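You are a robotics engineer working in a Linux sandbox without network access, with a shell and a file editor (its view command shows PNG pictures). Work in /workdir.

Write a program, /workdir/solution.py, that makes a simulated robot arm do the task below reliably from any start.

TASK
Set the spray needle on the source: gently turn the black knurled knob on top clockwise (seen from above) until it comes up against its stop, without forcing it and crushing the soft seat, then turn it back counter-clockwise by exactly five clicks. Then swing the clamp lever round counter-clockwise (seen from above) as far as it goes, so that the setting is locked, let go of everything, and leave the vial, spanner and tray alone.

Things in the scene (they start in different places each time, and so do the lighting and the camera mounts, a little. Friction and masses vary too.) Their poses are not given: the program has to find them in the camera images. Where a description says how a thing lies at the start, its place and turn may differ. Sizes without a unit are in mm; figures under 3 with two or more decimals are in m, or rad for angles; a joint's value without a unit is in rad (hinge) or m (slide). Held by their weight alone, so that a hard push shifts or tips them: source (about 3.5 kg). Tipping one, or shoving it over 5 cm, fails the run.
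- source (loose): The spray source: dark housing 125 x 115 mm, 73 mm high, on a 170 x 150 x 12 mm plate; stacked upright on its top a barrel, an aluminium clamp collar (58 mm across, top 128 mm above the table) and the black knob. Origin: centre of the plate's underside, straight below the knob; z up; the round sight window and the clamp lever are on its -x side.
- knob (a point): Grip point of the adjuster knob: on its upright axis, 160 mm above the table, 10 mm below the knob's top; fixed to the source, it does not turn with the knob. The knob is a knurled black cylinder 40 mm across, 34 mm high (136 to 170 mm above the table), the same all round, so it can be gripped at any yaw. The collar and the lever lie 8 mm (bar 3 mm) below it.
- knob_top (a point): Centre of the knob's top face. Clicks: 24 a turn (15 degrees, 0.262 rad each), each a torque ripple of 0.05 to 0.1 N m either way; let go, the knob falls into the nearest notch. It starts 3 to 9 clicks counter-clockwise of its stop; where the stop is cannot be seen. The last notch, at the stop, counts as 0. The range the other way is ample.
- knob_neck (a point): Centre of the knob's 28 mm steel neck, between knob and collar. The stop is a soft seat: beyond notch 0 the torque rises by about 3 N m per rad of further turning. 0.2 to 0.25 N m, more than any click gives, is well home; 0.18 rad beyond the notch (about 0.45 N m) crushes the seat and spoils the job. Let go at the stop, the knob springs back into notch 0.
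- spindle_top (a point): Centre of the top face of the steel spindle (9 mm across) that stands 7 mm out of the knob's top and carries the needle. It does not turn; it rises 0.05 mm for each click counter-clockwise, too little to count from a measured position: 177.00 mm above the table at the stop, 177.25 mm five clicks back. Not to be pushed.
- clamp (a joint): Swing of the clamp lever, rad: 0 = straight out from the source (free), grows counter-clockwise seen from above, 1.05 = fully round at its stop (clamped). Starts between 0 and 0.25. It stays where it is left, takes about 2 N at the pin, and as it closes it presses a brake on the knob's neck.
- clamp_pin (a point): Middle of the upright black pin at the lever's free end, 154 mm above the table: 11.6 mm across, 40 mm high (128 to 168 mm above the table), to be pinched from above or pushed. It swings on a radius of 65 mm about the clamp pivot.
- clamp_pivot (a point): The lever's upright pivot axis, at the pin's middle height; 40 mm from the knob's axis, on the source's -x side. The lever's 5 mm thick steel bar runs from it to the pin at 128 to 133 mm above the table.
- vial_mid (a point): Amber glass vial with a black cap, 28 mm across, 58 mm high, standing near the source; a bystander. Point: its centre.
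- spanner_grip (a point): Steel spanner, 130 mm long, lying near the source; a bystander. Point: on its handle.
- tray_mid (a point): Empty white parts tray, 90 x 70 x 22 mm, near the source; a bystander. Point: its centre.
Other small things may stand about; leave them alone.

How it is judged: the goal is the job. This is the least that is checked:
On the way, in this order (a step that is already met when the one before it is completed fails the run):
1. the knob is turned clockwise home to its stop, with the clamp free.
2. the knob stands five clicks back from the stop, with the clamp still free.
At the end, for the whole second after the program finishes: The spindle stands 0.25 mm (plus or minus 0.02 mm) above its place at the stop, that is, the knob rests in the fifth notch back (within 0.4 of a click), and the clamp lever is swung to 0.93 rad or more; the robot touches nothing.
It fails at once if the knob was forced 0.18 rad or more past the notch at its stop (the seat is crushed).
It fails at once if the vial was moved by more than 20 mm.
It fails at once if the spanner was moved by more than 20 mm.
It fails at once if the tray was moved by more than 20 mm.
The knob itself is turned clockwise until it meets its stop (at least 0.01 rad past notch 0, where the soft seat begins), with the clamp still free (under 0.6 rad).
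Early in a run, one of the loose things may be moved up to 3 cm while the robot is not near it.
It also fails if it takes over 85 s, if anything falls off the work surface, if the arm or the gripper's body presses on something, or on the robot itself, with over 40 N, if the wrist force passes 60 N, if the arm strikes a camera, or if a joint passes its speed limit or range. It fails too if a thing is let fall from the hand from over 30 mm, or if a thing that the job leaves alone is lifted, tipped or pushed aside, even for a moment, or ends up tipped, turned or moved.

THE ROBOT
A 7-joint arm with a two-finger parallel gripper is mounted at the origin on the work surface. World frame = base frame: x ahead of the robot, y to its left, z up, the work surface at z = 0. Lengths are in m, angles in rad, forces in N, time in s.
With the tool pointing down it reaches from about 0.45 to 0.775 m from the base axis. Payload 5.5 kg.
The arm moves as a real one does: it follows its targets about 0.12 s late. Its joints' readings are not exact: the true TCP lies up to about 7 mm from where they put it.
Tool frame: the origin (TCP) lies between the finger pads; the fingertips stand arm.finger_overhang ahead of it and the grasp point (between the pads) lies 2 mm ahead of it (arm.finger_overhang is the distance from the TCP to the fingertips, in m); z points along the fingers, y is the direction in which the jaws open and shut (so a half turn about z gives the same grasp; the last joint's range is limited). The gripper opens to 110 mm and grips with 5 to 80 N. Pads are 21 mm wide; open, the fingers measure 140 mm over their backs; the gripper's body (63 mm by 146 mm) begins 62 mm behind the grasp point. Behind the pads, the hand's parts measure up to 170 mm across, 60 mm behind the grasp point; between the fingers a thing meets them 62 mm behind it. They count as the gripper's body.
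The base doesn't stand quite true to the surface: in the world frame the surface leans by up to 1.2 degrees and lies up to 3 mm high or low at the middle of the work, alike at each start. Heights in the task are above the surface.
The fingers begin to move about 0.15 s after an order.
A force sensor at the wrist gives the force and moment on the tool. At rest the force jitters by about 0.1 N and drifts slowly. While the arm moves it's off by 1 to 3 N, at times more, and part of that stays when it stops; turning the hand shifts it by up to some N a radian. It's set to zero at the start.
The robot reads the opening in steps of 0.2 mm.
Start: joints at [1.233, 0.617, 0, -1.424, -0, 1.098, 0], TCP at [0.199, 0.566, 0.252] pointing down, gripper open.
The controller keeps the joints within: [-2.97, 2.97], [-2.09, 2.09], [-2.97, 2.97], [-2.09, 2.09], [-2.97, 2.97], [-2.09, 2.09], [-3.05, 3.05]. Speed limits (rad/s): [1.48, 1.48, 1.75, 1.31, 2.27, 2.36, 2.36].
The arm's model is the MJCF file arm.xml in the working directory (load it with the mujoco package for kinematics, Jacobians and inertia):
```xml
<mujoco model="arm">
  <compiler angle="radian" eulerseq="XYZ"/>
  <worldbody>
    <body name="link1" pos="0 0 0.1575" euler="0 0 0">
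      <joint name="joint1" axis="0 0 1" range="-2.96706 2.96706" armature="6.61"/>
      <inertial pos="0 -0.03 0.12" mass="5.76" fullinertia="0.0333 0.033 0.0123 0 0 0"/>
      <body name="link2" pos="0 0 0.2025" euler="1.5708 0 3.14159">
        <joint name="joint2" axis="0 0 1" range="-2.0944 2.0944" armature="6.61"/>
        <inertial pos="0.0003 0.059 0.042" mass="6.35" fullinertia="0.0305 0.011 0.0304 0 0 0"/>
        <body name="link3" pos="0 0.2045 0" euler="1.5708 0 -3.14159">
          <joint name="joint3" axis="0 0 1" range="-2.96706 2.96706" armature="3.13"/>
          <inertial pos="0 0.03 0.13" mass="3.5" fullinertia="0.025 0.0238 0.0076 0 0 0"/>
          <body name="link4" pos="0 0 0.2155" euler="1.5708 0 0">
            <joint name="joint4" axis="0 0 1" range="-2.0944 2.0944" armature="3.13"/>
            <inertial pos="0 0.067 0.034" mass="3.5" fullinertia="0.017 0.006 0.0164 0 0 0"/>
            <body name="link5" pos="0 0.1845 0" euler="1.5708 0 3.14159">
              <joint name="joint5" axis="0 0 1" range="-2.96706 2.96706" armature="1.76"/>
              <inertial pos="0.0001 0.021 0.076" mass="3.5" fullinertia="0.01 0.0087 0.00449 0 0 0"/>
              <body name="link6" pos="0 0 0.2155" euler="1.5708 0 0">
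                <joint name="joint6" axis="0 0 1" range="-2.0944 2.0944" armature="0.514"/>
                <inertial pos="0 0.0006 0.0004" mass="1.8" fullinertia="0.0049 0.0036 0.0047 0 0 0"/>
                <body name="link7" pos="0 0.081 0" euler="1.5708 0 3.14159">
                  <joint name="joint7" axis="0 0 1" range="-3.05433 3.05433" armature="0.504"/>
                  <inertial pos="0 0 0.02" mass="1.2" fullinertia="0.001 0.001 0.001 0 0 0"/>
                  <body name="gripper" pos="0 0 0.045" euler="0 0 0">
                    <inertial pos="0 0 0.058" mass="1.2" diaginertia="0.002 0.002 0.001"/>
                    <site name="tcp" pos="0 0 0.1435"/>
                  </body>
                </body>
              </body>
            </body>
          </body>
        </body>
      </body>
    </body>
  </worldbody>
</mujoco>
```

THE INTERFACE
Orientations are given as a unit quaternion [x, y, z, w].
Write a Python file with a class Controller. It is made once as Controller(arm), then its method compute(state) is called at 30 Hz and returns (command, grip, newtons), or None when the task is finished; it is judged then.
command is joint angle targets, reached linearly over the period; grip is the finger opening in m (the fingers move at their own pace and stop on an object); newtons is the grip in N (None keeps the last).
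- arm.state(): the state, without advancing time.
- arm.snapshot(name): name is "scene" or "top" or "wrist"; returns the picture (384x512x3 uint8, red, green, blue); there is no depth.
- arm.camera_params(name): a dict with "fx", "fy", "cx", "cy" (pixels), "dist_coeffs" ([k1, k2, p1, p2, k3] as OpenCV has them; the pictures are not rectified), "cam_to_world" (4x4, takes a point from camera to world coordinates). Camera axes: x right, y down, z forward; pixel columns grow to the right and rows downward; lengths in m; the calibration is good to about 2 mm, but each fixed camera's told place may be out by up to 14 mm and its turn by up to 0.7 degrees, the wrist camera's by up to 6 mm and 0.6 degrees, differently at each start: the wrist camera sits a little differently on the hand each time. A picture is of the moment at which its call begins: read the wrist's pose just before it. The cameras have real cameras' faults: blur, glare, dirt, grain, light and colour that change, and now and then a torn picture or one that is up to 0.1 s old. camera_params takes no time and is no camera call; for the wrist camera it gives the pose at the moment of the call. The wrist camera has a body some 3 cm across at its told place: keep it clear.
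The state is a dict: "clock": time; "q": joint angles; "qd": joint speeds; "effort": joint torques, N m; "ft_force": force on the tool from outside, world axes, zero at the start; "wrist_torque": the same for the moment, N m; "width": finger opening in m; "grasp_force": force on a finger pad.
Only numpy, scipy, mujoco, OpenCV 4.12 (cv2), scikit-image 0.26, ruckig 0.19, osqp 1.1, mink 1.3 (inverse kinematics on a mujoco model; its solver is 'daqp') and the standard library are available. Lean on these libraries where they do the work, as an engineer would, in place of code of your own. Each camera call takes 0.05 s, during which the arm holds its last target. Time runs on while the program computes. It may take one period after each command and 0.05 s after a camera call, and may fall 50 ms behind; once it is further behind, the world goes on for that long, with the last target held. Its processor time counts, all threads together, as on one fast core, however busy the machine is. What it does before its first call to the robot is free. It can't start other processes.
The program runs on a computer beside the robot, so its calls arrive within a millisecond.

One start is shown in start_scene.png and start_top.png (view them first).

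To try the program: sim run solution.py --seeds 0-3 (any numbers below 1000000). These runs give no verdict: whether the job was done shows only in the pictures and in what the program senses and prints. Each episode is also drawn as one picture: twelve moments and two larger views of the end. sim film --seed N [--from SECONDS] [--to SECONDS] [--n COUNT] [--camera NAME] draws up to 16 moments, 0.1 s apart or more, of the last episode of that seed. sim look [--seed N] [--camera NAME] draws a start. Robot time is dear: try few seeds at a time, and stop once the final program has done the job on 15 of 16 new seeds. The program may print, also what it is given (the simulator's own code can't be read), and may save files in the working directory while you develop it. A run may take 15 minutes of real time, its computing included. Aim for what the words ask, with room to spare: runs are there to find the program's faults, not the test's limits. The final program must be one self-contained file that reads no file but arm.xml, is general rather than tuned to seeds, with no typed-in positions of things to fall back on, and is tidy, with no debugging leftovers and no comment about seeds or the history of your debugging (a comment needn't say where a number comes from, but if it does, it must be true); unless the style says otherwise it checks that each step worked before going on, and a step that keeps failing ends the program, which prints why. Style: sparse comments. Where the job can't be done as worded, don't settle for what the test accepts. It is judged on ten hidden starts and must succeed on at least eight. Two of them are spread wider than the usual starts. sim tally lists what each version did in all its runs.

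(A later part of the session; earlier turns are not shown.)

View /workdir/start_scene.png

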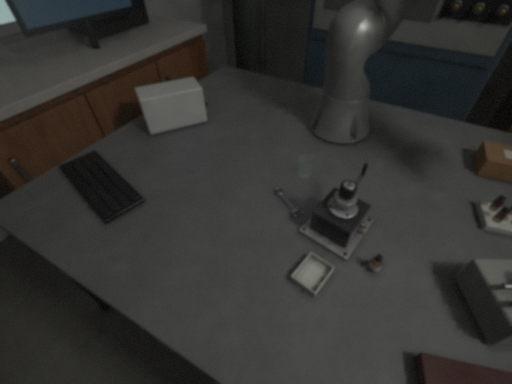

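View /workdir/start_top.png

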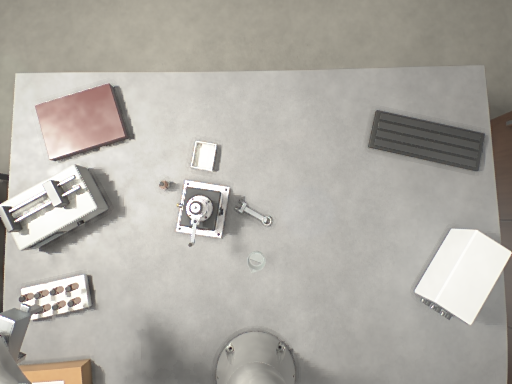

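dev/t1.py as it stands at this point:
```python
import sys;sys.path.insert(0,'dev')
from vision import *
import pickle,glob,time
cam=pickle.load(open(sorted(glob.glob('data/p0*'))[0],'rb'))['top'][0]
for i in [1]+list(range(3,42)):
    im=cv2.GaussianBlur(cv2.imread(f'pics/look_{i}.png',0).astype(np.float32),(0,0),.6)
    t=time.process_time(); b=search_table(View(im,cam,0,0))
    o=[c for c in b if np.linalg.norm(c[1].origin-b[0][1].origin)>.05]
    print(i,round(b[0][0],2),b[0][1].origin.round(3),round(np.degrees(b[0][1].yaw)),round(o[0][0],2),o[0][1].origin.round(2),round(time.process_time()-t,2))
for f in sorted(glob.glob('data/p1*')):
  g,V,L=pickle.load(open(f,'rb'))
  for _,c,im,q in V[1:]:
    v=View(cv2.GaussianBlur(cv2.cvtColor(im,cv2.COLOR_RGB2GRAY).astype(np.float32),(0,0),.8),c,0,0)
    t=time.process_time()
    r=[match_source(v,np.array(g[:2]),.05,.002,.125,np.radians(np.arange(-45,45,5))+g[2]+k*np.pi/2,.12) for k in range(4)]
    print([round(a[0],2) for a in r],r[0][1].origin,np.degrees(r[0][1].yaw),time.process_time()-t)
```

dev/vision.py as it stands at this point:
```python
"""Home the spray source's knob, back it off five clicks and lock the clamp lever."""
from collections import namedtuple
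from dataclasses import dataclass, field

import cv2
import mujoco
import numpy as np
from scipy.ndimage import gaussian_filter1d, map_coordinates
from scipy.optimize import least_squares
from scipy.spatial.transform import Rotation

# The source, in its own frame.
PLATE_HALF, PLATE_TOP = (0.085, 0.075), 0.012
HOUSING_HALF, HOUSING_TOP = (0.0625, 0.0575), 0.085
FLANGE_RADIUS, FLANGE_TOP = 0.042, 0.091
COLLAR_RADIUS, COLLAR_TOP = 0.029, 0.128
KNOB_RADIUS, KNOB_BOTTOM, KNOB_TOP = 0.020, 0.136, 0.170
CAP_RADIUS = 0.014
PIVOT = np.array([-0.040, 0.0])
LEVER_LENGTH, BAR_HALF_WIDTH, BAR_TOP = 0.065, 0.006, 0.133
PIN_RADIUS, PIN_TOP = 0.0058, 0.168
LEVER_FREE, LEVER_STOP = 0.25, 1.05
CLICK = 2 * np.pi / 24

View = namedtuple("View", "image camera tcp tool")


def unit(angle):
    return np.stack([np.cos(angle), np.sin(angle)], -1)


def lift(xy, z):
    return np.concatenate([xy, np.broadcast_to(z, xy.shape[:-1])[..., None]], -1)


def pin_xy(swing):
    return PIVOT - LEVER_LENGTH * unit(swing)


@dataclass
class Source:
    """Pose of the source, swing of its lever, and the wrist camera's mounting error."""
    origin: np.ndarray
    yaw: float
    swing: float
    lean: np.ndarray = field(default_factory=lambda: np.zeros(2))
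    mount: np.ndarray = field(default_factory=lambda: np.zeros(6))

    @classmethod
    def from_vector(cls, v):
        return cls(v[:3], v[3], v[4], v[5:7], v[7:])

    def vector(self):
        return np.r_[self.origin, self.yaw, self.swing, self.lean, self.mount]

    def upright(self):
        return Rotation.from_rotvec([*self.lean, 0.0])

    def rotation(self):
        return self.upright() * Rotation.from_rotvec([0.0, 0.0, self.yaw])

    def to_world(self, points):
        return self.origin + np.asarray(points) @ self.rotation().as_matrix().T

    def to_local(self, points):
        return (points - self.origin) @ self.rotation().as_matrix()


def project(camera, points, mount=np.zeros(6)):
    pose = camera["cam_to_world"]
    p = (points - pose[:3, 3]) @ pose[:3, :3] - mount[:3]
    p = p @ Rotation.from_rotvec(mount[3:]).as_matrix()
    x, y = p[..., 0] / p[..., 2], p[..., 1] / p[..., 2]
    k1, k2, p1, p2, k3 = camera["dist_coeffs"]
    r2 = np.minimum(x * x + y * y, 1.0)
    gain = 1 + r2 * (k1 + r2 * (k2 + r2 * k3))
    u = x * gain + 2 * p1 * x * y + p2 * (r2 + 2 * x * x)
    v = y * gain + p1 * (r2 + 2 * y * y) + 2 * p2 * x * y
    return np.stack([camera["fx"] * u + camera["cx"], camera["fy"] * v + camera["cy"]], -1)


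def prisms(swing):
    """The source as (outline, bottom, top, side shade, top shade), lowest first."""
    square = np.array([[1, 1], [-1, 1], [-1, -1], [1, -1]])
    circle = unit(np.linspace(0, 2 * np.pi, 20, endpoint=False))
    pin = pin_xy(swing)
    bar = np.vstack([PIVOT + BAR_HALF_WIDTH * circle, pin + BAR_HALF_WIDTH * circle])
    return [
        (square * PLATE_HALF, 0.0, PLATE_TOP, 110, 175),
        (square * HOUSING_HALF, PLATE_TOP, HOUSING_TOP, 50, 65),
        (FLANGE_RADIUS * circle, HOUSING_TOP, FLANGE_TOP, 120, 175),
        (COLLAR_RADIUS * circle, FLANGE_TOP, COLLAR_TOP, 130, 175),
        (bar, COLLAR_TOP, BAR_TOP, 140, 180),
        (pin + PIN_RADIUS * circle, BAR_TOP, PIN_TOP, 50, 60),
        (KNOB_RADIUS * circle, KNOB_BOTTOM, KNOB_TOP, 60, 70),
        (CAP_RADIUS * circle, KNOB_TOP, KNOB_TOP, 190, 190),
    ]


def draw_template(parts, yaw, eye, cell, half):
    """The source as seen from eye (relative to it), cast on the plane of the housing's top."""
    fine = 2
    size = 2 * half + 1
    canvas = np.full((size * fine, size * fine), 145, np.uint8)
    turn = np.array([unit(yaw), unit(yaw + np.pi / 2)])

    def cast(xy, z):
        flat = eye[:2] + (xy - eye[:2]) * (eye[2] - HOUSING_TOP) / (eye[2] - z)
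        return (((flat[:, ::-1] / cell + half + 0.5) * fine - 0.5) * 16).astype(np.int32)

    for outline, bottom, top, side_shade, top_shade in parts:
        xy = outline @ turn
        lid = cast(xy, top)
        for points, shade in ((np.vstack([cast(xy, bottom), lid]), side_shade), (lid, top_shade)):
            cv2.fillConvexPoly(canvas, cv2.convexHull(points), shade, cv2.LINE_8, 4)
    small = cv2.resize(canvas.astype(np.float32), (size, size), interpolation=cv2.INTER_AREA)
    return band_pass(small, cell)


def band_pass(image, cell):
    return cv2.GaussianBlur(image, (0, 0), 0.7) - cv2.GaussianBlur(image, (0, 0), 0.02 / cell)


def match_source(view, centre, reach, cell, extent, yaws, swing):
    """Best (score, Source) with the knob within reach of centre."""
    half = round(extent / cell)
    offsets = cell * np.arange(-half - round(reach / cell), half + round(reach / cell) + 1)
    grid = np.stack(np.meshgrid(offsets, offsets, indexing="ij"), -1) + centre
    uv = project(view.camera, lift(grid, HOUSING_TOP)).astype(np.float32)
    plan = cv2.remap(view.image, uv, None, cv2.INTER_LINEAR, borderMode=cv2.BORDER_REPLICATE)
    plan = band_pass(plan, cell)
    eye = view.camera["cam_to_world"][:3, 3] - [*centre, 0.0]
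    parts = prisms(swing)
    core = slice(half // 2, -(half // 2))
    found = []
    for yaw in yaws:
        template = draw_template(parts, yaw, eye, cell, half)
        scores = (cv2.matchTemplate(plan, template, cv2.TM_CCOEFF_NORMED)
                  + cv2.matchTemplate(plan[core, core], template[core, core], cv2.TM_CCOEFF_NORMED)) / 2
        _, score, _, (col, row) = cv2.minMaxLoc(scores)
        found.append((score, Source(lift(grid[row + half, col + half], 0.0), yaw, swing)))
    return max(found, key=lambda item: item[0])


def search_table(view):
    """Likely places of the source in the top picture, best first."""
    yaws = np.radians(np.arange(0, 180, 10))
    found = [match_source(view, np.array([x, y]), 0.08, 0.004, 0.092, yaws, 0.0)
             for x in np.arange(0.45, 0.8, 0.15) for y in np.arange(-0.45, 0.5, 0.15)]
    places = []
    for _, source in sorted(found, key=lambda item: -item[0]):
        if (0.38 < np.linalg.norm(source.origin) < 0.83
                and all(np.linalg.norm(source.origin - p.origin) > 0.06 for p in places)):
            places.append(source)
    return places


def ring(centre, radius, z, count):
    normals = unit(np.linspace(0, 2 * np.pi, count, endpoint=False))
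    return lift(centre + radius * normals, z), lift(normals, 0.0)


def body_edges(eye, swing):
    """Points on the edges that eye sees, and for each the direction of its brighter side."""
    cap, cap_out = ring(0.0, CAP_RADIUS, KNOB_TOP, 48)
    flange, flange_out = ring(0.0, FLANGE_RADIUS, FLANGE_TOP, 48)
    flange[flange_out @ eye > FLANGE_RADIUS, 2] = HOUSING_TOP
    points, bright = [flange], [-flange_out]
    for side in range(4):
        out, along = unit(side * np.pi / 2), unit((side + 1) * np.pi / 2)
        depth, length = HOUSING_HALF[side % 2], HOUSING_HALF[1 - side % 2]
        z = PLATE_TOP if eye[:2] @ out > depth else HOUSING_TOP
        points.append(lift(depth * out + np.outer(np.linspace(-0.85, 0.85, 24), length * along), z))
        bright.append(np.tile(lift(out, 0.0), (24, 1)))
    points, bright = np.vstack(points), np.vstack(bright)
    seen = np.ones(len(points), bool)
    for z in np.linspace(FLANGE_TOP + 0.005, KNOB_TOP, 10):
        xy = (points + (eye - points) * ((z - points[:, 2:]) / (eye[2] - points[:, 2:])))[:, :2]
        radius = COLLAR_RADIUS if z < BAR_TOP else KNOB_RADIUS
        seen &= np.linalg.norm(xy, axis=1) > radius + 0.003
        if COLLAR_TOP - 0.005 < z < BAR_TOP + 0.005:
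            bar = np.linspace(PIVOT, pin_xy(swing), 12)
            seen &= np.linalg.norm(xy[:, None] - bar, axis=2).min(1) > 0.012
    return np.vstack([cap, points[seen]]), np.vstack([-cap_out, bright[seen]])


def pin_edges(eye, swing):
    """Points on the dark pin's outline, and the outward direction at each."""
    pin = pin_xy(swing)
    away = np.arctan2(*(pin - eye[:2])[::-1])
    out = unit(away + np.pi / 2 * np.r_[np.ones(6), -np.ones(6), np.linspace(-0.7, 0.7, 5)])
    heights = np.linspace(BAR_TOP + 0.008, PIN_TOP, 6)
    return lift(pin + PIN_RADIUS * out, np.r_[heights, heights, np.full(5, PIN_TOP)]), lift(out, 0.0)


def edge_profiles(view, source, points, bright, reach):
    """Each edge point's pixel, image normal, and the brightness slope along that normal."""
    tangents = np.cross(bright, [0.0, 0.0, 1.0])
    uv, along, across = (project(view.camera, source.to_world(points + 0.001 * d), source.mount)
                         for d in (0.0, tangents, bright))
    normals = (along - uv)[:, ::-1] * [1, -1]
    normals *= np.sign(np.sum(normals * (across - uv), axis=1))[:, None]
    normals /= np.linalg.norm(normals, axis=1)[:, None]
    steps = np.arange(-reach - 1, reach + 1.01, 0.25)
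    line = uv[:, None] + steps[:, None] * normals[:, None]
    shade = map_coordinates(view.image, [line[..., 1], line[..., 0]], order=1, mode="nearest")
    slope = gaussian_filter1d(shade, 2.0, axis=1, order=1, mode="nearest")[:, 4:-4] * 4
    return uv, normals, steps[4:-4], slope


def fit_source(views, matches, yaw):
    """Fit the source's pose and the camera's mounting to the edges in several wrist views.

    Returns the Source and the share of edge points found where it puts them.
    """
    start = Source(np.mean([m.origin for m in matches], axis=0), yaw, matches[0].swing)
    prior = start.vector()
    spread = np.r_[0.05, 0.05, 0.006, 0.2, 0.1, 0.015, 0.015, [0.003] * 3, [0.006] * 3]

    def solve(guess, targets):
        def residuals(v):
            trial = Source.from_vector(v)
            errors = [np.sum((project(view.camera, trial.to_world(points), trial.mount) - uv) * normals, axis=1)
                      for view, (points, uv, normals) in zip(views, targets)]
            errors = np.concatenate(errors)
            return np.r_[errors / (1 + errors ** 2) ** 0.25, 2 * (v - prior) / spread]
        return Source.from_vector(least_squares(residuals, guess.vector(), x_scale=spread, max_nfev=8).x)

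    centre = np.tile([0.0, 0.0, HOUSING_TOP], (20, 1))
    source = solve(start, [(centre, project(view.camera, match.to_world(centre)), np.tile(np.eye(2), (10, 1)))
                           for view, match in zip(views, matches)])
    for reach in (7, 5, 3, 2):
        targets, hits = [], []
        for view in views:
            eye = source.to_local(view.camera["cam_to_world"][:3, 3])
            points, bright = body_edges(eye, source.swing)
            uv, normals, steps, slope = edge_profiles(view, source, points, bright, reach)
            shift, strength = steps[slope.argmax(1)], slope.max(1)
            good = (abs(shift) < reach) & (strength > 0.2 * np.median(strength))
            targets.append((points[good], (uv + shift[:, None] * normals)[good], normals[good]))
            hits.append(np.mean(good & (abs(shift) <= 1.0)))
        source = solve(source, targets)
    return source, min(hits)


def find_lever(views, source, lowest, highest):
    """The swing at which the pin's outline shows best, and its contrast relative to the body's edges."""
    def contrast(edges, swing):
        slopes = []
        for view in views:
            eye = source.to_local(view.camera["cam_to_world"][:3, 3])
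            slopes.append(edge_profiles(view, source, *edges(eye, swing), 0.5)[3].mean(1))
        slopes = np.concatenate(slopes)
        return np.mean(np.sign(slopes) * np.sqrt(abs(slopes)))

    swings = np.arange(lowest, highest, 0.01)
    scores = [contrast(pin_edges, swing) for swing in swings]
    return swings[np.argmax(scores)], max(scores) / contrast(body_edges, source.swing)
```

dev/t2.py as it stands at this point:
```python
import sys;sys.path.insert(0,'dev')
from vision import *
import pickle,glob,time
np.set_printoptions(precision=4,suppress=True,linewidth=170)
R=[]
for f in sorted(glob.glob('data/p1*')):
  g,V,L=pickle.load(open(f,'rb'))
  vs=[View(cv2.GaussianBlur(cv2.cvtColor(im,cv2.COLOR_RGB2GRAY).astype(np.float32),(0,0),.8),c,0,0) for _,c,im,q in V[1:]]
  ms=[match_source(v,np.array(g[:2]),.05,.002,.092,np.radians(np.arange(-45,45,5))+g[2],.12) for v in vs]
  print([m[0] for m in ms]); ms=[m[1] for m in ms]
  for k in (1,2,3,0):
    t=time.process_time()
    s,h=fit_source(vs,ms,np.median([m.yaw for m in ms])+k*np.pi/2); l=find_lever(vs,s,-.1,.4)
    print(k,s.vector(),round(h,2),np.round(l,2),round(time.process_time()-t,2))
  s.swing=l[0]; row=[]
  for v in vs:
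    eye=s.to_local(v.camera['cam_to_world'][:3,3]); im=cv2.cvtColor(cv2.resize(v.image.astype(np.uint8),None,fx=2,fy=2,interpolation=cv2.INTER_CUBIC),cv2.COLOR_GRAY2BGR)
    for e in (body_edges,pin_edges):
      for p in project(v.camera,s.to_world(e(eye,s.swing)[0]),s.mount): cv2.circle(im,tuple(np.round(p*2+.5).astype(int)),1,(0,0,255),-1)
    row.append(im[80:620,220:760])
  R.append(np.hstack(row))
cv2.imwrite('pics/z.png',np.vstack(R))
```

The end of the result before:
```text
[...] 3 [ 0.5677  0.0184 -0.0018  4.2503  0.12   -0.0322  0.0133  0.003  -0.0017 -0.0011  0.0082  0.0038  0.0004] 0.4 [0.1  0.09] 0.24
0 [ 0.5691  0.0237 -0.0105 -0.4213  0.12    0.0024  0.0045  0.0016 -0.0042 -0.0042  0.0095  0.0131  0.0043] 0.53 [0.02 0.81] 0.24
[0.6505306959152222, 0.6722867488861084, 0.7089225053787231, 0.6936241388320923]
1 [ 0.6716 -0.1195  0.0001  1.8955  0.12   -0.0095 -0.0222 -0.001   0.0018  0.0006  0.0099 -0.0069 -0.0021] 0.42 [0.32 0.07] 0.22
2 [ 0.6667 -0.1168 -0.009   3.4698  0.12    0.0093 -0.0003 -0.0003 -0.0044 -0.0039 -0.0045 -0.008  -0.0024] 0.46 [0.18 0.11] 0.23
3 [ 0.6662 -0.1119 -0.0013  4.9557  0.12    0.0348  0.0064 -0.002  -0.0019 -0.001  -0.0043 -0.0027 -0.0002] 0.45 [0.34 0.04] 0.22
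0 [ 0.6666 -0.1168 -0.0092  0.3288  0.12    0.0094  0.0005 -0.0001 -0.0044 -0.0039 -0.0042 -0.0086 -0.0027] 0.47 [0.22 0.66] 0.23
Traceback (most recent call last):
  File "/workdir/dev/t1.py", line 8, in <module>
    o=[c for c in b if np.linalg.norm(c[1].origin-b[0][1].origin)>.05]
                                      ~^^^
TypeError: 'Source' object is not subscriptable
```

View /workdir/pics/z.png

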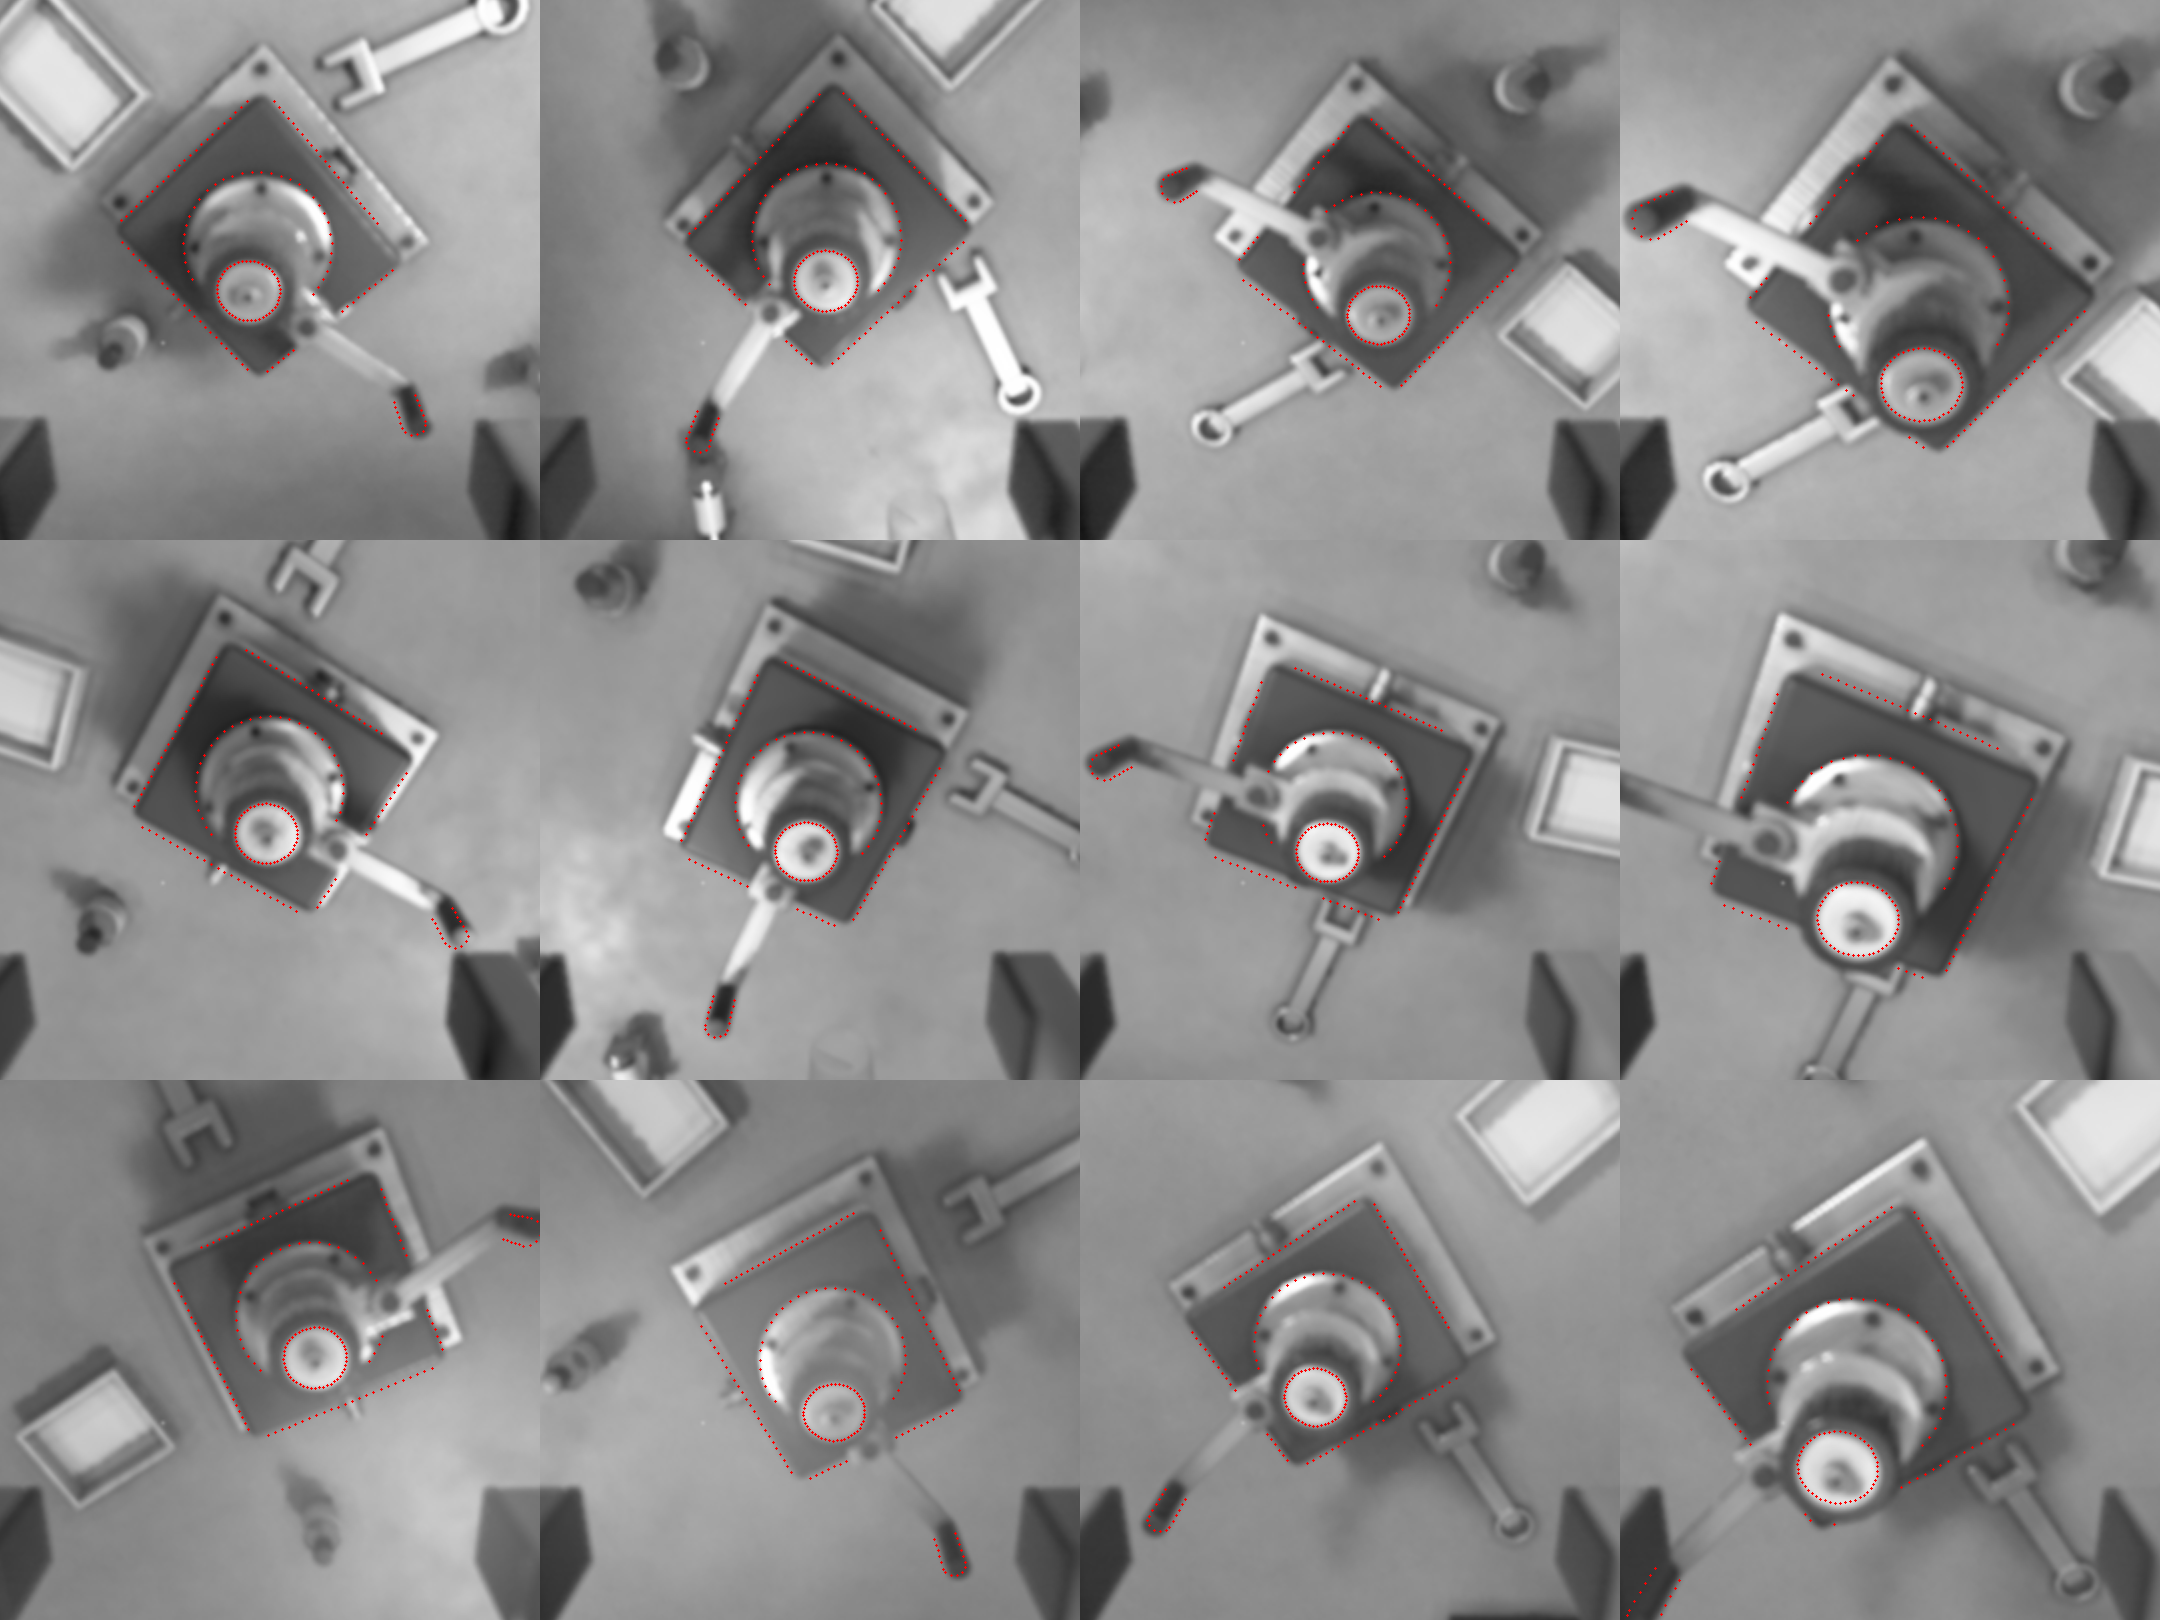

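```bash
cd /workdir; cat > dev/t3.py <<'E'
import sys;sys.path.insert(0,'dev')
import vision
from vision import *
import pickle,glob,time
np.set_printoptions(precision=4,suppress=True,linewidth=170)
D=[]
for f in sorted(glob.glob('data/p1*')):
  g,V,L=pickle.load(open(f,'rb'))
  vs=[View(cv2.GaussianBlur(cv2.cvtColor(im,cv2.COLOR_RGB2GRAY).astype(np.float32),(0,0),.8),c,0,0) for _,c,im,q in V[1:]]
  ms=[match_source(v,np.array(g[:2]),.05,.002,.092,np.radians(np.arange(-45,45,5))+g[2],.12)[1] for v in vs]
  s,h=fit_source(vs,ms,np.median([m.yaw for m in ms])); s.swing=find_lever(vs,s,-.1,.4)[0]
  D.append([vs,s])
def model(d,eye):
    hx,hy,ht,fr,ft,cr=d
    P=[];B=[]
    a,o=ring(0.,cr,.170,48);P+=[a];B+=[-o]
    a,o=ring(0.,fr,ft,48);P+=[a];B+=[-o]
    for side in range(4):
        out, along = unit(side * np.pi / 2), unit((side + 1) * np.pi / 2)
        dep,l=(hx,hy)[side%2],(hx,hy)[1-side%2]
        P.append(lift(dep*out+np.outer(np.linspace(-.85,.85,24),l*along),.012 if eye[:2]@out>.06 else ht));B.append(np.tile(lift(out,0.),(24,1)))
    return np.vstack(P),np.vstack(B)
d=np.array([.0625,.055,.085,.042,.091,.014])
sp=np.r_[0.05, 0.05, 0.02, 0.2, 0.1, 0.015, 0.015, [0.003] * 3, [0.006] * 3]
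for it,reach in enumerate((4,4,3,3,2,2,2)):
    T=[]
    for k,(vs,s) in enumerate(D):
      for v in vs:
        eye=s.to_local(v.camera['cam_to_world'][:3,3]); P,B=model(d,eye)
        uv,n,st,sl=edge_profiles(v,s,P,B,reach); sh=st[sl.argmax(1)]; sg=sl.max(1)
        good=(abs(sh)<reach)&(sg>.5*np.median(sg))
        xy=(P+(eye-P)*((.15-P[:,2:])/(eye[2]-P[:,2:])))[:,:2]; good[48:]&=np.linalg.norm(xy[48:],axis=1)>.029
        T.append((k,v,eye,good,uv+sh[:,None]*n,n))
    def res(x):
        S=[Source.from_vector(x[6+13*k:19+13*k]) for k in range(3)]
        e=np.concatenate([np.sum((project(v.camera,S[k].to_world(model(x[:6],eye)[0]),S[k].mount)-uv)*n,1)[g] for k,v,eye,g,uv,n in T])
        return np.r_[e/(1+4*e*e)**.25,np.concatenate([np.r_[s.origin[2]/.02,s.swing,s.lean/.015,s.mount/sp[7:]] for s in S])]
    r=least_squares(res,np.concatenate([d]+[s.vector() for _,s in D]),max_nfev=15,x_scale=.01); d=r.x[:6]
    for k in range(3): D[k][1]=Source.from_vector(r.x[6+13*k:19+13*k])
    print(d,np.median(abs(r.fun)))
for _,s in D: print(s.vector())
E
python dev/t3.py; sed -i 's/^    o=\[c.*$//; s/^    print(i,round(b.*$/    print(i,[c.origin[:2].round(2).tolist() for c in b[:2]])/' dev/t1.py; python dev/t1.py | head -40
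```

```text
[0.0609 0.0549 0.081  0.0397 0.0889 0.0138] 0.36158186227573474
[0.0608 0.0551 0.0805 0.0396 0.0895 0.0138] 0.3254468206965397
[0.0609 0.0553 0.0803 0.0396 0.0895 0.0138] 0.3010720743191361
[0.0609 0.0554 0.0804 0.0395 0.0896 0.0138] 0.28122194079535223
[0.0609 0.0554 0.0808 0.0395 0.0903 0.0138] 0.26244286873686096
[0.0609 0.0555 0.0807 0.0395 0.0903 0.0138] 0.254955367643116
[0.061  0.0557 0.0805 0.0395 0.0905 0.0138] 0.2531302702103225
[ 0.562   0.1133  0.0002 -0.5721 -0.      0.0008 -0.0019 -0.0015 -0.0026 -0.0009  0.0073 -0.0054 -0.0012]
[ 0.5699  0.0246 -0.0009 -0.4218  0.      0.0041 -0.0001  0.0019 -0.002  -0.0007  0.005   0.0078  0.0021]
[ 0.6676 -0.1181  0.0026  0.327   0.     -0.0035  0.0008 -0.0027  0.0003  0.0002 -0.001  -0.0006  0.0007]
1 [[0.53, 0.19], [0.44, -0.03]]
3 [[0.67, 0.0], [0.74, 0.37]]
4 [[0.52, -0.23], [0.72, 0.22]]
5 [[0.65, 0.03], [0.4, -0.26]]
6 [[0.52, 0.1], [0.48, -0.04]]
7 [[0.68, 0.0], [0.82, -0.07]]
8 [[0.72, 0.02], [0.68, 0.42]]
9 [[0.63, 0.25], [0.55, 0.03]]
10 [[0.68, -0.12], [0.81, -0.02]]
11 [[0.6, 0.03], [0.78, -0.0]]
12 [[0.57, 0.09], [0.49, 0.15]]
13 [[0.5, 0.18], [0.68, 0.45]]
14 [[0.63, 0.04], [0.78, -0.01]]
15 [[0.58, -0.05], [0.61, 0.52]]
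16 [[0.62, 0.02], [0.6, 0.49]]
17 [[0.53, 0.06], [0.69, 0.07]]
18 [[0.54, -0.21], [0.45, 0.49]]
19 [[0.64, -0.05], [0.68, 0.23]]
20 [[0.68, 0.02], [0.64, 0.19]]
21 [[0.6, -0.09], [0.73, -0.06]]
22 [[0.56, 0.03], [0.64, 0.48]]
23 [[0.68, -0.14], [0.71, -0.04]]
24 [[0.68, -0.08], [0.61, 0.5]]
25 [[0.62, -0.09], [0.78, -0.07]]
26 [[0.63, 0.02], [0.56, 0.15]]
27 [[0.69, -0.16], [0.6, 0.38]]
28 [[0.62, -0.04], [0.64, 0.21]]
29 [[0.54, 0.12], [0.66, 0.42]]
30 [[0.66, 0.08], [0.65, 0.43]]
31 [[0.65, -0.11], [0.79, -0.06]]
32 [[0.58, 0.07], [0.67, 0.47]]
33 [[0.69, -0.06], [0.58, 0.51]]
34 [[0.59, -0.02], [0.74, -0.04]]
35 [[0.66, 0.0], [0.68, 0.44]]
36 [[0.55, -0.07], [0.7, -0.03]]
37 [[0.64, 0.08], [0.68, 0.47]]
38 [[0.55, 0.02], [0.42, -0.26]]
39 [[0.69, -0.09], [0.61, 0.49]]
40 [[0.54, -0.01], [0.68, -0.05]]
41 [[0.53, -0.06], [0.64, -0.13]]
```

```bash
cd /workdir; python - <<'E'
s=open('dev/vision.py').read()
s=s.replace('''# The source, in its own frame.''','''# The source, in its own frame; housing, flange and cap as their edges show in the pictures.''')
s=s.replace('(0.0625, 0.0575), 0.085','(0.061, 0.0557), 0.081').replace('0.042, 0.091','0.0395, 0.090').replace('CAP_RADIUS = 0.014','CAP_RADIUS = 0.0138')
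s=s.replace('    flange[flange_out @ eye > FLANGE_RADIUS, 2] = HOUSING_TOP\n','')
s=s.replace('"image camera tcp tool"','"image camera"')
s=s.replace('''
View = ''','''CLICKS_BACK = 5

HOVER_HEIGHT, GRIP_HEIGHT = 0.265, 0.163
OPEN, KNOB_OPENING, PIN_OPENING = 0.110, 0.070, 0.036
LIGHT_GRIP, FIRM_GRIP = 6.0, 30.0
TURN_SPEED = 0.22
HOME_TORQUE, HOME_RISE, TORQUE_LIMIT = 0.20, 0.14, 0.27
LEVER_STOP_FORCE = 6.5

DT = 1 / 30
JOINT_RANGE = np.array([2.97, 2.09, 2.97, 2.09, 2.97, 2.09, 3.05]) - 0.01
JOINT_SPEED = np.array([1.48, 1.48, 1.75, 1.31, 2.27, 2.36, 2.36])
POINTING_DOWN = Rotation.from_rotvec([0.0, np.pi, 0.0])

View = ''')
s=s.replace('''

def unit(''','''

class StepFailed(Exception):
    pass


def unit(''',1)
open('dev/vision.py','w').write(s)
E
cat > dev/control.py <<'E'


def wrap(angle):
    return (angle + np.pi) % (2 * np.pi) - np.pi


def ease(duration):
    u = np.linspace(0, 1, int(duration / DT) + 2)[1:]
    return u ** 3 * (10 - 15 * u + 6 * u * u)


def tool_down(yaw):
    return Rotation.from_rotvec([0.0, 0.0, yaw]) * POINTING_DOWN


class Kinematics:
    MOVING = [0, 1, 3, 4, 5, 6]

    def __init__(self):
        self.model = mujoco.MjModel.from_xml_path("arm.xml")
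        self.data = mujoco.MjData(self.model)

    def forward(self, q):
        self.data.qpos[:] = q
        mujoco.mj_kinematics(self.model, self.data)
        return self.data.site_xpos[0].copy(), Rotation.from_matrix(self.data.site_xmat[0].reshape(3, 3))

    def inverse(self, position, rotation, seed):
        q, jacobian = seed.copy(), np.zeros((6, 7))
        for _ in range(60):
            p, r = self.forward(q)
            error = np.r_[position - p, (rotation * r.inv()).as_rotvec()]
            if abs(error).max() < 1e-6:
                return q
            mujoco.mj_comPos(self.model, self.data)
            mujoco.mj_jacSite(self.model, self.data, jacobian[:3], jacobian[3:], 0)
            step = np.linalg.solve(jacobian[:, self.MOVING], error)
            q[self.MOVING] += step * min(1.0, 0.3 / abs(step).max())
            q = np.clip(q, -JOINT_RANGE, JOINT_RANGE)
        raise StepFailed(f"cannot reach {np.round(position, 3)}")


class Controller:
    def __init__(self, arm):
        self.arm = arm
        self.kinematics = Kinematics()
        self.state = arm.state()
        self.q = np.array(self.state["q"], float)
        self.opening, self.grip = OPEN, FIRM_GRIP
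        self.steps = self.job()

    def compute(self, state):
        self.state = state
        try:
            next(self.steps)
        except StopIteration:
            return None
        return self.q, self.opening, self.grip

    def job(self):
        try:
            source = yield from self.locate()
            yield from self.set_knob(source)
            yield from self.lock_lever(source)
            print("done: knob five clicks from its stop, clamp locked")
        except StepFailed as failure:
            print("stopped:", failure)

    # Motion and sensing

    def wait(self, seconds):
        for _ in range(round(seconds / DT)):
            yield

    def place(self, position, rotation):
        self.q = self.kinematics.inverse(position, rotation, self.q)

    def move_joints(self, goal):
        start = self.q
        for s in ease(max(0.5, 1.875 * np.max(abs(goal - start) / (0.75 * JOINT_SPEED)))):
            self.q = start + s * (goal - start)
            yield

    def move_to(self, position, rotation):
        """Joint move, with the last joint turned whichever way keeps it in range."""
        seed = self.q.copy()
        seed[0] = np.arctan2(position[1], position[0])
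        seed[6] = wrap(seed[0] - (rotation * POINTING_DOWN.inv()).as_rotvec()[2])
        yield from self.move_joints(self.kinematics.inverse(position, rotation, seed))

    def move_straight(self, goal, seconds, force_limit=np.inf):
        """Straight move; backs out and fails if it meets something."""
        start, rotation = self.kinematics.forward(self.q)
        bias = self.state["ft_force"]
        for s in ease(seconds):
            self.place(start + s * (goal - start), rotation)
            yield
            if np.linalg.norm(self.state["ft_force"] - bias) > force_limit:
                self.q = np.array(self.state["q"])
                yield from self.move_straight(start, 1.0)
                raise StepFailed("the fingers met something on the way down")

    def rise(self):
        position, _ = self.kinematics.forward(self.q)
        yield from self.move_straight(np.r_[position[:2], HOVER_HEIGHT], 1.0)

    def wrench(self):
        return np.r_[self.state["ft_force"], self.state["wrist_torque"]]

    def mean_wrench(self, seconds=0.3):
        readings = []
        for _ in self.wait(seconds):
            yield
            readings.append(self.wrench())
        return np.mean(readings, axis=0)

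    def retry(self, step, attempts=3):
        for _ in range(attempts - 1):
            try:
                return (yield from step())
            except StepFailed as failure:
                print("trying again:", failure)
        return (yield from step())

    # Finding the source

    def look(self, name):
        """The median of three pictures, which drops a torn or stale one."""
        camera = self.arm.camera_params(name)
        shots = [cv2.cvtColor(self.arm.snapshot(name), cv2.COLOR_RGB2GRAY) for _ in range(3)]
        return View(cv2.GaussianBlur(np.median(shots, axis=0).astype(np.float32), (0, 0), 0.7), camera)

    def look_down(self, xy, wrist_angle):
        yaw = np.arctan2(xy[1], xy[0]) - wrist_angle
        yield from self.move_to(np.r_[xy, HOVER_HEIGHT], tool_down(yaw))
        yield from self.wait(0.4)
        return self.look("wrist")

    def locate(self):
        for _ in range(2):
            for guess in search_table(self.look("top"))[:2]:
                try:
                    return (yield from self.survey(guess))
                except StepFailed as failure:
                    print("looking again:", failure)
            yield from self.move_joints(self.parked)
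            yield from self.wait(0.3)
        raise StepFailed("the source was not found")

    def survey(self, guess):
        """View the source from three sides, so that the camera's mounting error shows and drops out."""
        view = yield from self.look_down(guess.origin[:2], 2.1)
        score, guess = match_source(view, guess.origin[:2], 0.07, 0.003, 0.092,
                                    np.radians(np.arange(0, 360, 6)), LEVER_FREE / 2)
        if score < 0.4:
            raise StepFailed("no source under the hand")
        views = [view]
        for wrist_angle in (0.2, -1.7):
            views.append((yield from self.look_down(guess.origin[:2], wrist_angle)))
        yaws = guess.yaw + np.radians(np.arange(-9, 10, 3))
        matches = [match_source(v, guess.origin[:2], 0.03, 0.002, 0.092, yaws, guess.swing)[1] for v in views]
        yaw = np.median([match.yaw for match in matches])
        fits = []
        for quarter in range(4):
            source, agreement = fit_source(views, matches, yaw + quarter * np.pi / 2)
            source.swing, contrast = find_lever(views, source, -0.05, LEVER_FREE + 0.06)
            fits.append((contrast, agreement, source))
        contrast, agreement, source = max(fits, key=lambda fit: fit[0] + fit[1])
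        self.note("fits", [np.round(f[:2], 2).tolist() for f in fits], score, source.vector())
        if agreement < 0.45 or contrast < 0.25:
            raise StepFailed("the wrist pictures do not agree on the source's pose")
        return source

    # The knob

    def set_knob(self, source):
        hold = yield from self.retry(lambda: self.grasp_knob(source), 2)
        try:
            record = yield from self.turn_home(hold)
            yield from self.turn_back(hold, record)
        finally:
            pass
        self.opening = KNOB_OPENING
        yield from self.wait(0.7)
        yield from self.rise()

    def grasp_knob(self, source):
        position = source.to_world([0.0, 0.0, GRIP_HEIGHT])
        rotation = source.upright() * tool_down(np.arctan2(position[1], position[0]) + 1.5)
        self.opening, self.grip = KNOB_OPENING, LIGHT_GRIP
        yield from self.move_to(np.r_[position[:2], HOVER_HEIGHT], rotation)
        yield from self.move_straight(position, 1.6, 10.0)
        yield from self.wait(0.3)
        hold = Hold(self.kinematics, position, rotation, (yield from self.mean_wrench()))
        self.opening = 0.0
        for self.grip, seconds in ((LIGHT_GRIP, 1.4), (FIRM_GRIP, 0.8)):
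            for _ in self.wait(seconds):
                self.place(*hold.pose(0.0, self.state))
                yield
        if abs(self.state["width"] - 2 * KNOB_RADIUS) > 0.003:
            self.opening = KNOB_OPENING
            yield from self.wait(0.7)
            yield from self.rise()
            raise StepFailed("the knob is not between the pads")
        return hold

    def turn(self, hold, goal, speed):
        """Turn the held knob to goal (clockwise positive), yielding (angle, torque) as measured."""
        start = hold.target
        for angle in np.linspace(start, goal, int(abs(goal - start) / (speed * DT)) + 2)[1:]:
            self.place(*hold.pose(angle, self.state))
            yield

    def turn_home(self, hold):
        record = []
        for _ in self.turn(hold, 10 * CLICK, TURN_SPEED):
            yield
            record.append(hold.measure(self.state))
            angles, torques = np.transpose(record)
            if len(record) > 3 and torques[-2:].mean() > 0.22:
                break
        else:
            raise StepFailed("no stop within ten clicks")
        self.place(*hold.pose(angles[-1], self.state))
        yield from self.wait(0.4)
        self.note("home", record[-1], hold.measure(self.state))
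        return np.array(record)

    def turn_back(self, hold, record):
        yield from self.turn(hold, hold.target - 0.06 - CLICKS_BACK * CLICK, TURN_SPEED)
        yield from self.wait(0.4)

    # The lever

    def lever_pose(self, source, swing, lead):
        """Tool pose with the jaws across the pin's path, their middle lead ahead of the pin."""
        ahead = -unit(swing + np.pi / 2)
        position = source.to_world(lift(pin_xy(swing) + lead * ahead, GRIP_HEIGHT))
        return position, source.rotation() * tool_down(swing), source.rotation().apply(lift(ahead, 0.0))

    def lock_lever(self, source):
        position, rotation, _ = self.lever_pose(source, source.swing, 0.0)
        self.opening = PIN_OPENING
        yield from self.move_to(np.r_[position[:2], HOVER_HEIGHT], rotation)
        yield from self.move_straight(position, 1.6, 10.0)
        yield from self.wait(0.3)
        bias = (yield from self.mean_wrench())[:3]
        lead = PIN_OPENING / 2 - PIN_RADIUS
        for s in ease(1.0):
            self.place(*self.lever_pose(source, source.swing, s * lead)[:2])
            yield
        swing = source.swing
        while swing < LEVER_STOP + 0.12:
            swing += DT * np.clip(1.0 * (0.98 - swing), 0.035, 0.3)
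            position, rotation, ahead = self.lever_pose(source, swing, lead)
            self.place(position, rotation)
            yield
            push = (bias - self.state["ft_force"]) @ ahead
            self.trace.append((swing, push))
            if swing > 0.9 and push > LEVER_STOP_FORCE:
                break
        self.note("lever", swing, push)
        for s in ease(0.6):
            self.place(*self.lever_pose(source, swing, (1 - s) * lead)[:2])
            yield
        yield from self.rise()
        self.opening = OPEN
        view = yield from self.look_down(source.origin[:2], self.q[6])
        self.note("seen", find_lever([view], source, 0.0, 1.2))


class Hold:
    """The hand on the knob: turns about its axis and gives way to sideways forces."""

    def __init__(self, kinematics, position, rotation, bias):
        self.kinematics, self.position, self.rotation, self.bias = kinematics, position, rotation, bias
        self.axis = rotation.apply([0.0, 0.0, 1.0])
        self.target = 0.0

    def pose(self, angle, state):
        force = state["ft_force"] - self.bias[:3]
        self.position = self.position + 1.5e-4 * DT * (force - np.clip(force, -1.5, 1.5))
        self.target = angle
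        return self.position, Rotation.from_rotvec(angle * self.axis) * self.rotation

    def measure(self, state):
        """The hand's clockwise turn and the clockwise torque it puts on the knob."""
        turn = (self.kinematics.forward(state["q"])[1] * self.rotation.inv()).as_rotvec()
        return turn @ self.axis, (self.bias[3:] - state["wrist_torque"]) @ self.axis
E
cat > dev/wrap.py <<'E'


import pickle, time
_Base = Controller
class Controller(_Base):
    def __init__(s, arm):
        s.log=[]; s.views=[]; s.trace=[]; s.notes=[]
        np.set_printoptions(precision=4,suppress=True,linewidth=170)
        super().__init__(arm)
    def note(s,*a):
        print(round(s.state['clock'],1),*a); s.notes.append((s.state['clock'],a))
    def look(s,name):
        v=super().look(name); s.views.append((name,v.image,v.camera)); return v
    def compute(s,st):
        r=super().compute(st)
        g=s.steps; names=[]
        while g is not None and getattr(g,'gi_frame',None): names.append(g.gi_code.co_name); g=g.gi_yieldfrom
        s.log.append((st,s.q.copy(),names))
        if r is None:
            fn=f'data/r_{time.time_ns()}.pkl'; print(fn)
            pickle.dump((s.log,s.views,s.trace,s.notes),open(fn,'wb'))
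        return r
E
cat > dev/plot.py <<'E'
import pickle,sys,numpy as np,cv2
def panel(series,title,w=1000,h=260):
    im=np.full((h,w,3),255,np.uint8)
    X=np.concatenate([s[0] for s in series]);Y=np.concatenate([s[1] for s in series])
    x0,x1,y0,y1=X.min(),X.max()+1e-9,Y.min(),Y.max()+1e-9
    f=lambda x,y:np.stack([50+(x-x0)/(x1-x0)*(w-60),h-20-(y-y0)/(y1-y0)*(h-40)],-1).astype(np.int32)
    for v in np.linspace(y0,y1,5):
        p=f(np.array([x0,x1]),np.array([v,v]));cv2.line(im,tuple(p[0]),tuple(p[1]),(220,)*3);cv2.putText(im,f'{v:.2f}',(0,p[0][1]),0,.4,(0,0,0))
    for v in np.linspace(x0,x1,11):
        p=f(np.array([v,v]),np.array([y0,y1]));cv2.line(im,tuple(p[0]),tuple(p[1]),(220,)*3);cv2.putText(im,f'{v:.2f}',(p[0][0]-20,h-5),0,.4,(0,0,0))
    for s,c in zip(series,[(0,0,220),(0,150,0),(220,0,0),(0,0,0)]): cv2.polylines(im,[f(np.array(s[0]),np.array(s[1]))],False,c)
    cv2.putText(im,title,(60,14),0,.5,(0,0,0));return im
if __name__=='__main__':
  rows=[]
  for fn in sys.argv[1:]:
    log,views,trace,notes=pickle.load(open(fn,'rb'))
    t=np.array([l[0]['clock'] for l in log]);F=np.array([l[0]['ft_force'] for l in log]);M=np.array([l[0]['wrist_torque'] for l in log]);q=np.array([l[0]['q'] for l in log])
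    k=np.array(['turn_home' in l[2] for l in log]);b=np.array(['turn_back' in l[2] for l in log])
    tr=np.array(trace) if len(trace) else np.zeros((2,2))
    rows.append(np.vstack([np.hstack([panel([(t,F[:,i]) for i in range(3)],'F'),panel([(t,M[:,i]) for i in range(3)],'M')]),
      np.hstack([panel([(q[m,6],M[m,2]) for m in (k,b) if m.any()],'Mz vs q7'),panel([(tr[:,0],tr[:,1])],'lever')])]))
  cv2.imwrite('pics/z.png',np.vstack(rows))
E
cat dev/vision.py dev/control.py dev/wrap.py > dev/try.py; sim run dev/try.py --seeds 0-1; python dev/plot.py $(ls data/r_* | tail -2)
```

View /workdir/pics/z.png

```text
seed 0: ran (48.14 s, 0.96 s of it while the program computed)
  peaks (forces smoothed over 0.04 s; joint_speed as a share of its limit): {'wrist_N': 6.44, 'joint_speed': 0.74}
  printed:
    8.6 fits [[0.79, 0.76], [0.05, 0.52], [0.18, 0.72], [0.06, 0.47]] 0.748464822769165 [ 0.5726 -0.1806  0.0027  5.7023  0.23    0.0099 -0.0017 -0.0022 -0.0021  0.      0.0043  0.0045  0.002 ]
    24.6 home (np.float64(2.1397257734085326), np.float64(0.23060641961430645)) (np.float64(2.139545098968496), np.float64(0.18032061121520598))
    44.1 lever 1.0624030803300357 6.888443119093181
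    46.7 seen (np.float64(1.06), np.float32(0.99333423))
    done: knob five clicks from its stop, clamp locked
    data/r_1799219099055189000.pkl
seed 1: ran (48.24 s, 0.96 s of it while the program computed)
  peaks (forces smoothed over 0.04 s; joint_speed as a share of its limit): {'wrist_N': 5.92, 'joint_speed': 0.74}
  printed:
    8.3 fits [[0.83, 0.68], [0.14, 0.46], [0.15, 0.73], [0.13, 0.51]] 0.6031890511512756 [ 0.5241  0.193   0.0025  0.5393  0.1    -0.0001  0.0008  0.0034 -0.001   0.0003  0.0061  0.0017 -0.0014]
    20.8 home (np.float64(1.3845952959097791), np.float64(0.23021197719866696)) (np.float64(1.3846933226241984), np.float64(0.17920243503786693))
    44.2 lever 1.1709030803300444 2.7587289955910945
    46.8 seen (np.float64(1.17), np.float32(2.1806068))
    done: knob five clicks from its stop, clamp locked
    data/r_1799219099207130781.pkl
seed 0 drawn, picture: /workdir/pics/film_6_0.png
seed 1 drawn, picture: /workdir/pics/film_6_1.png
2 run
```

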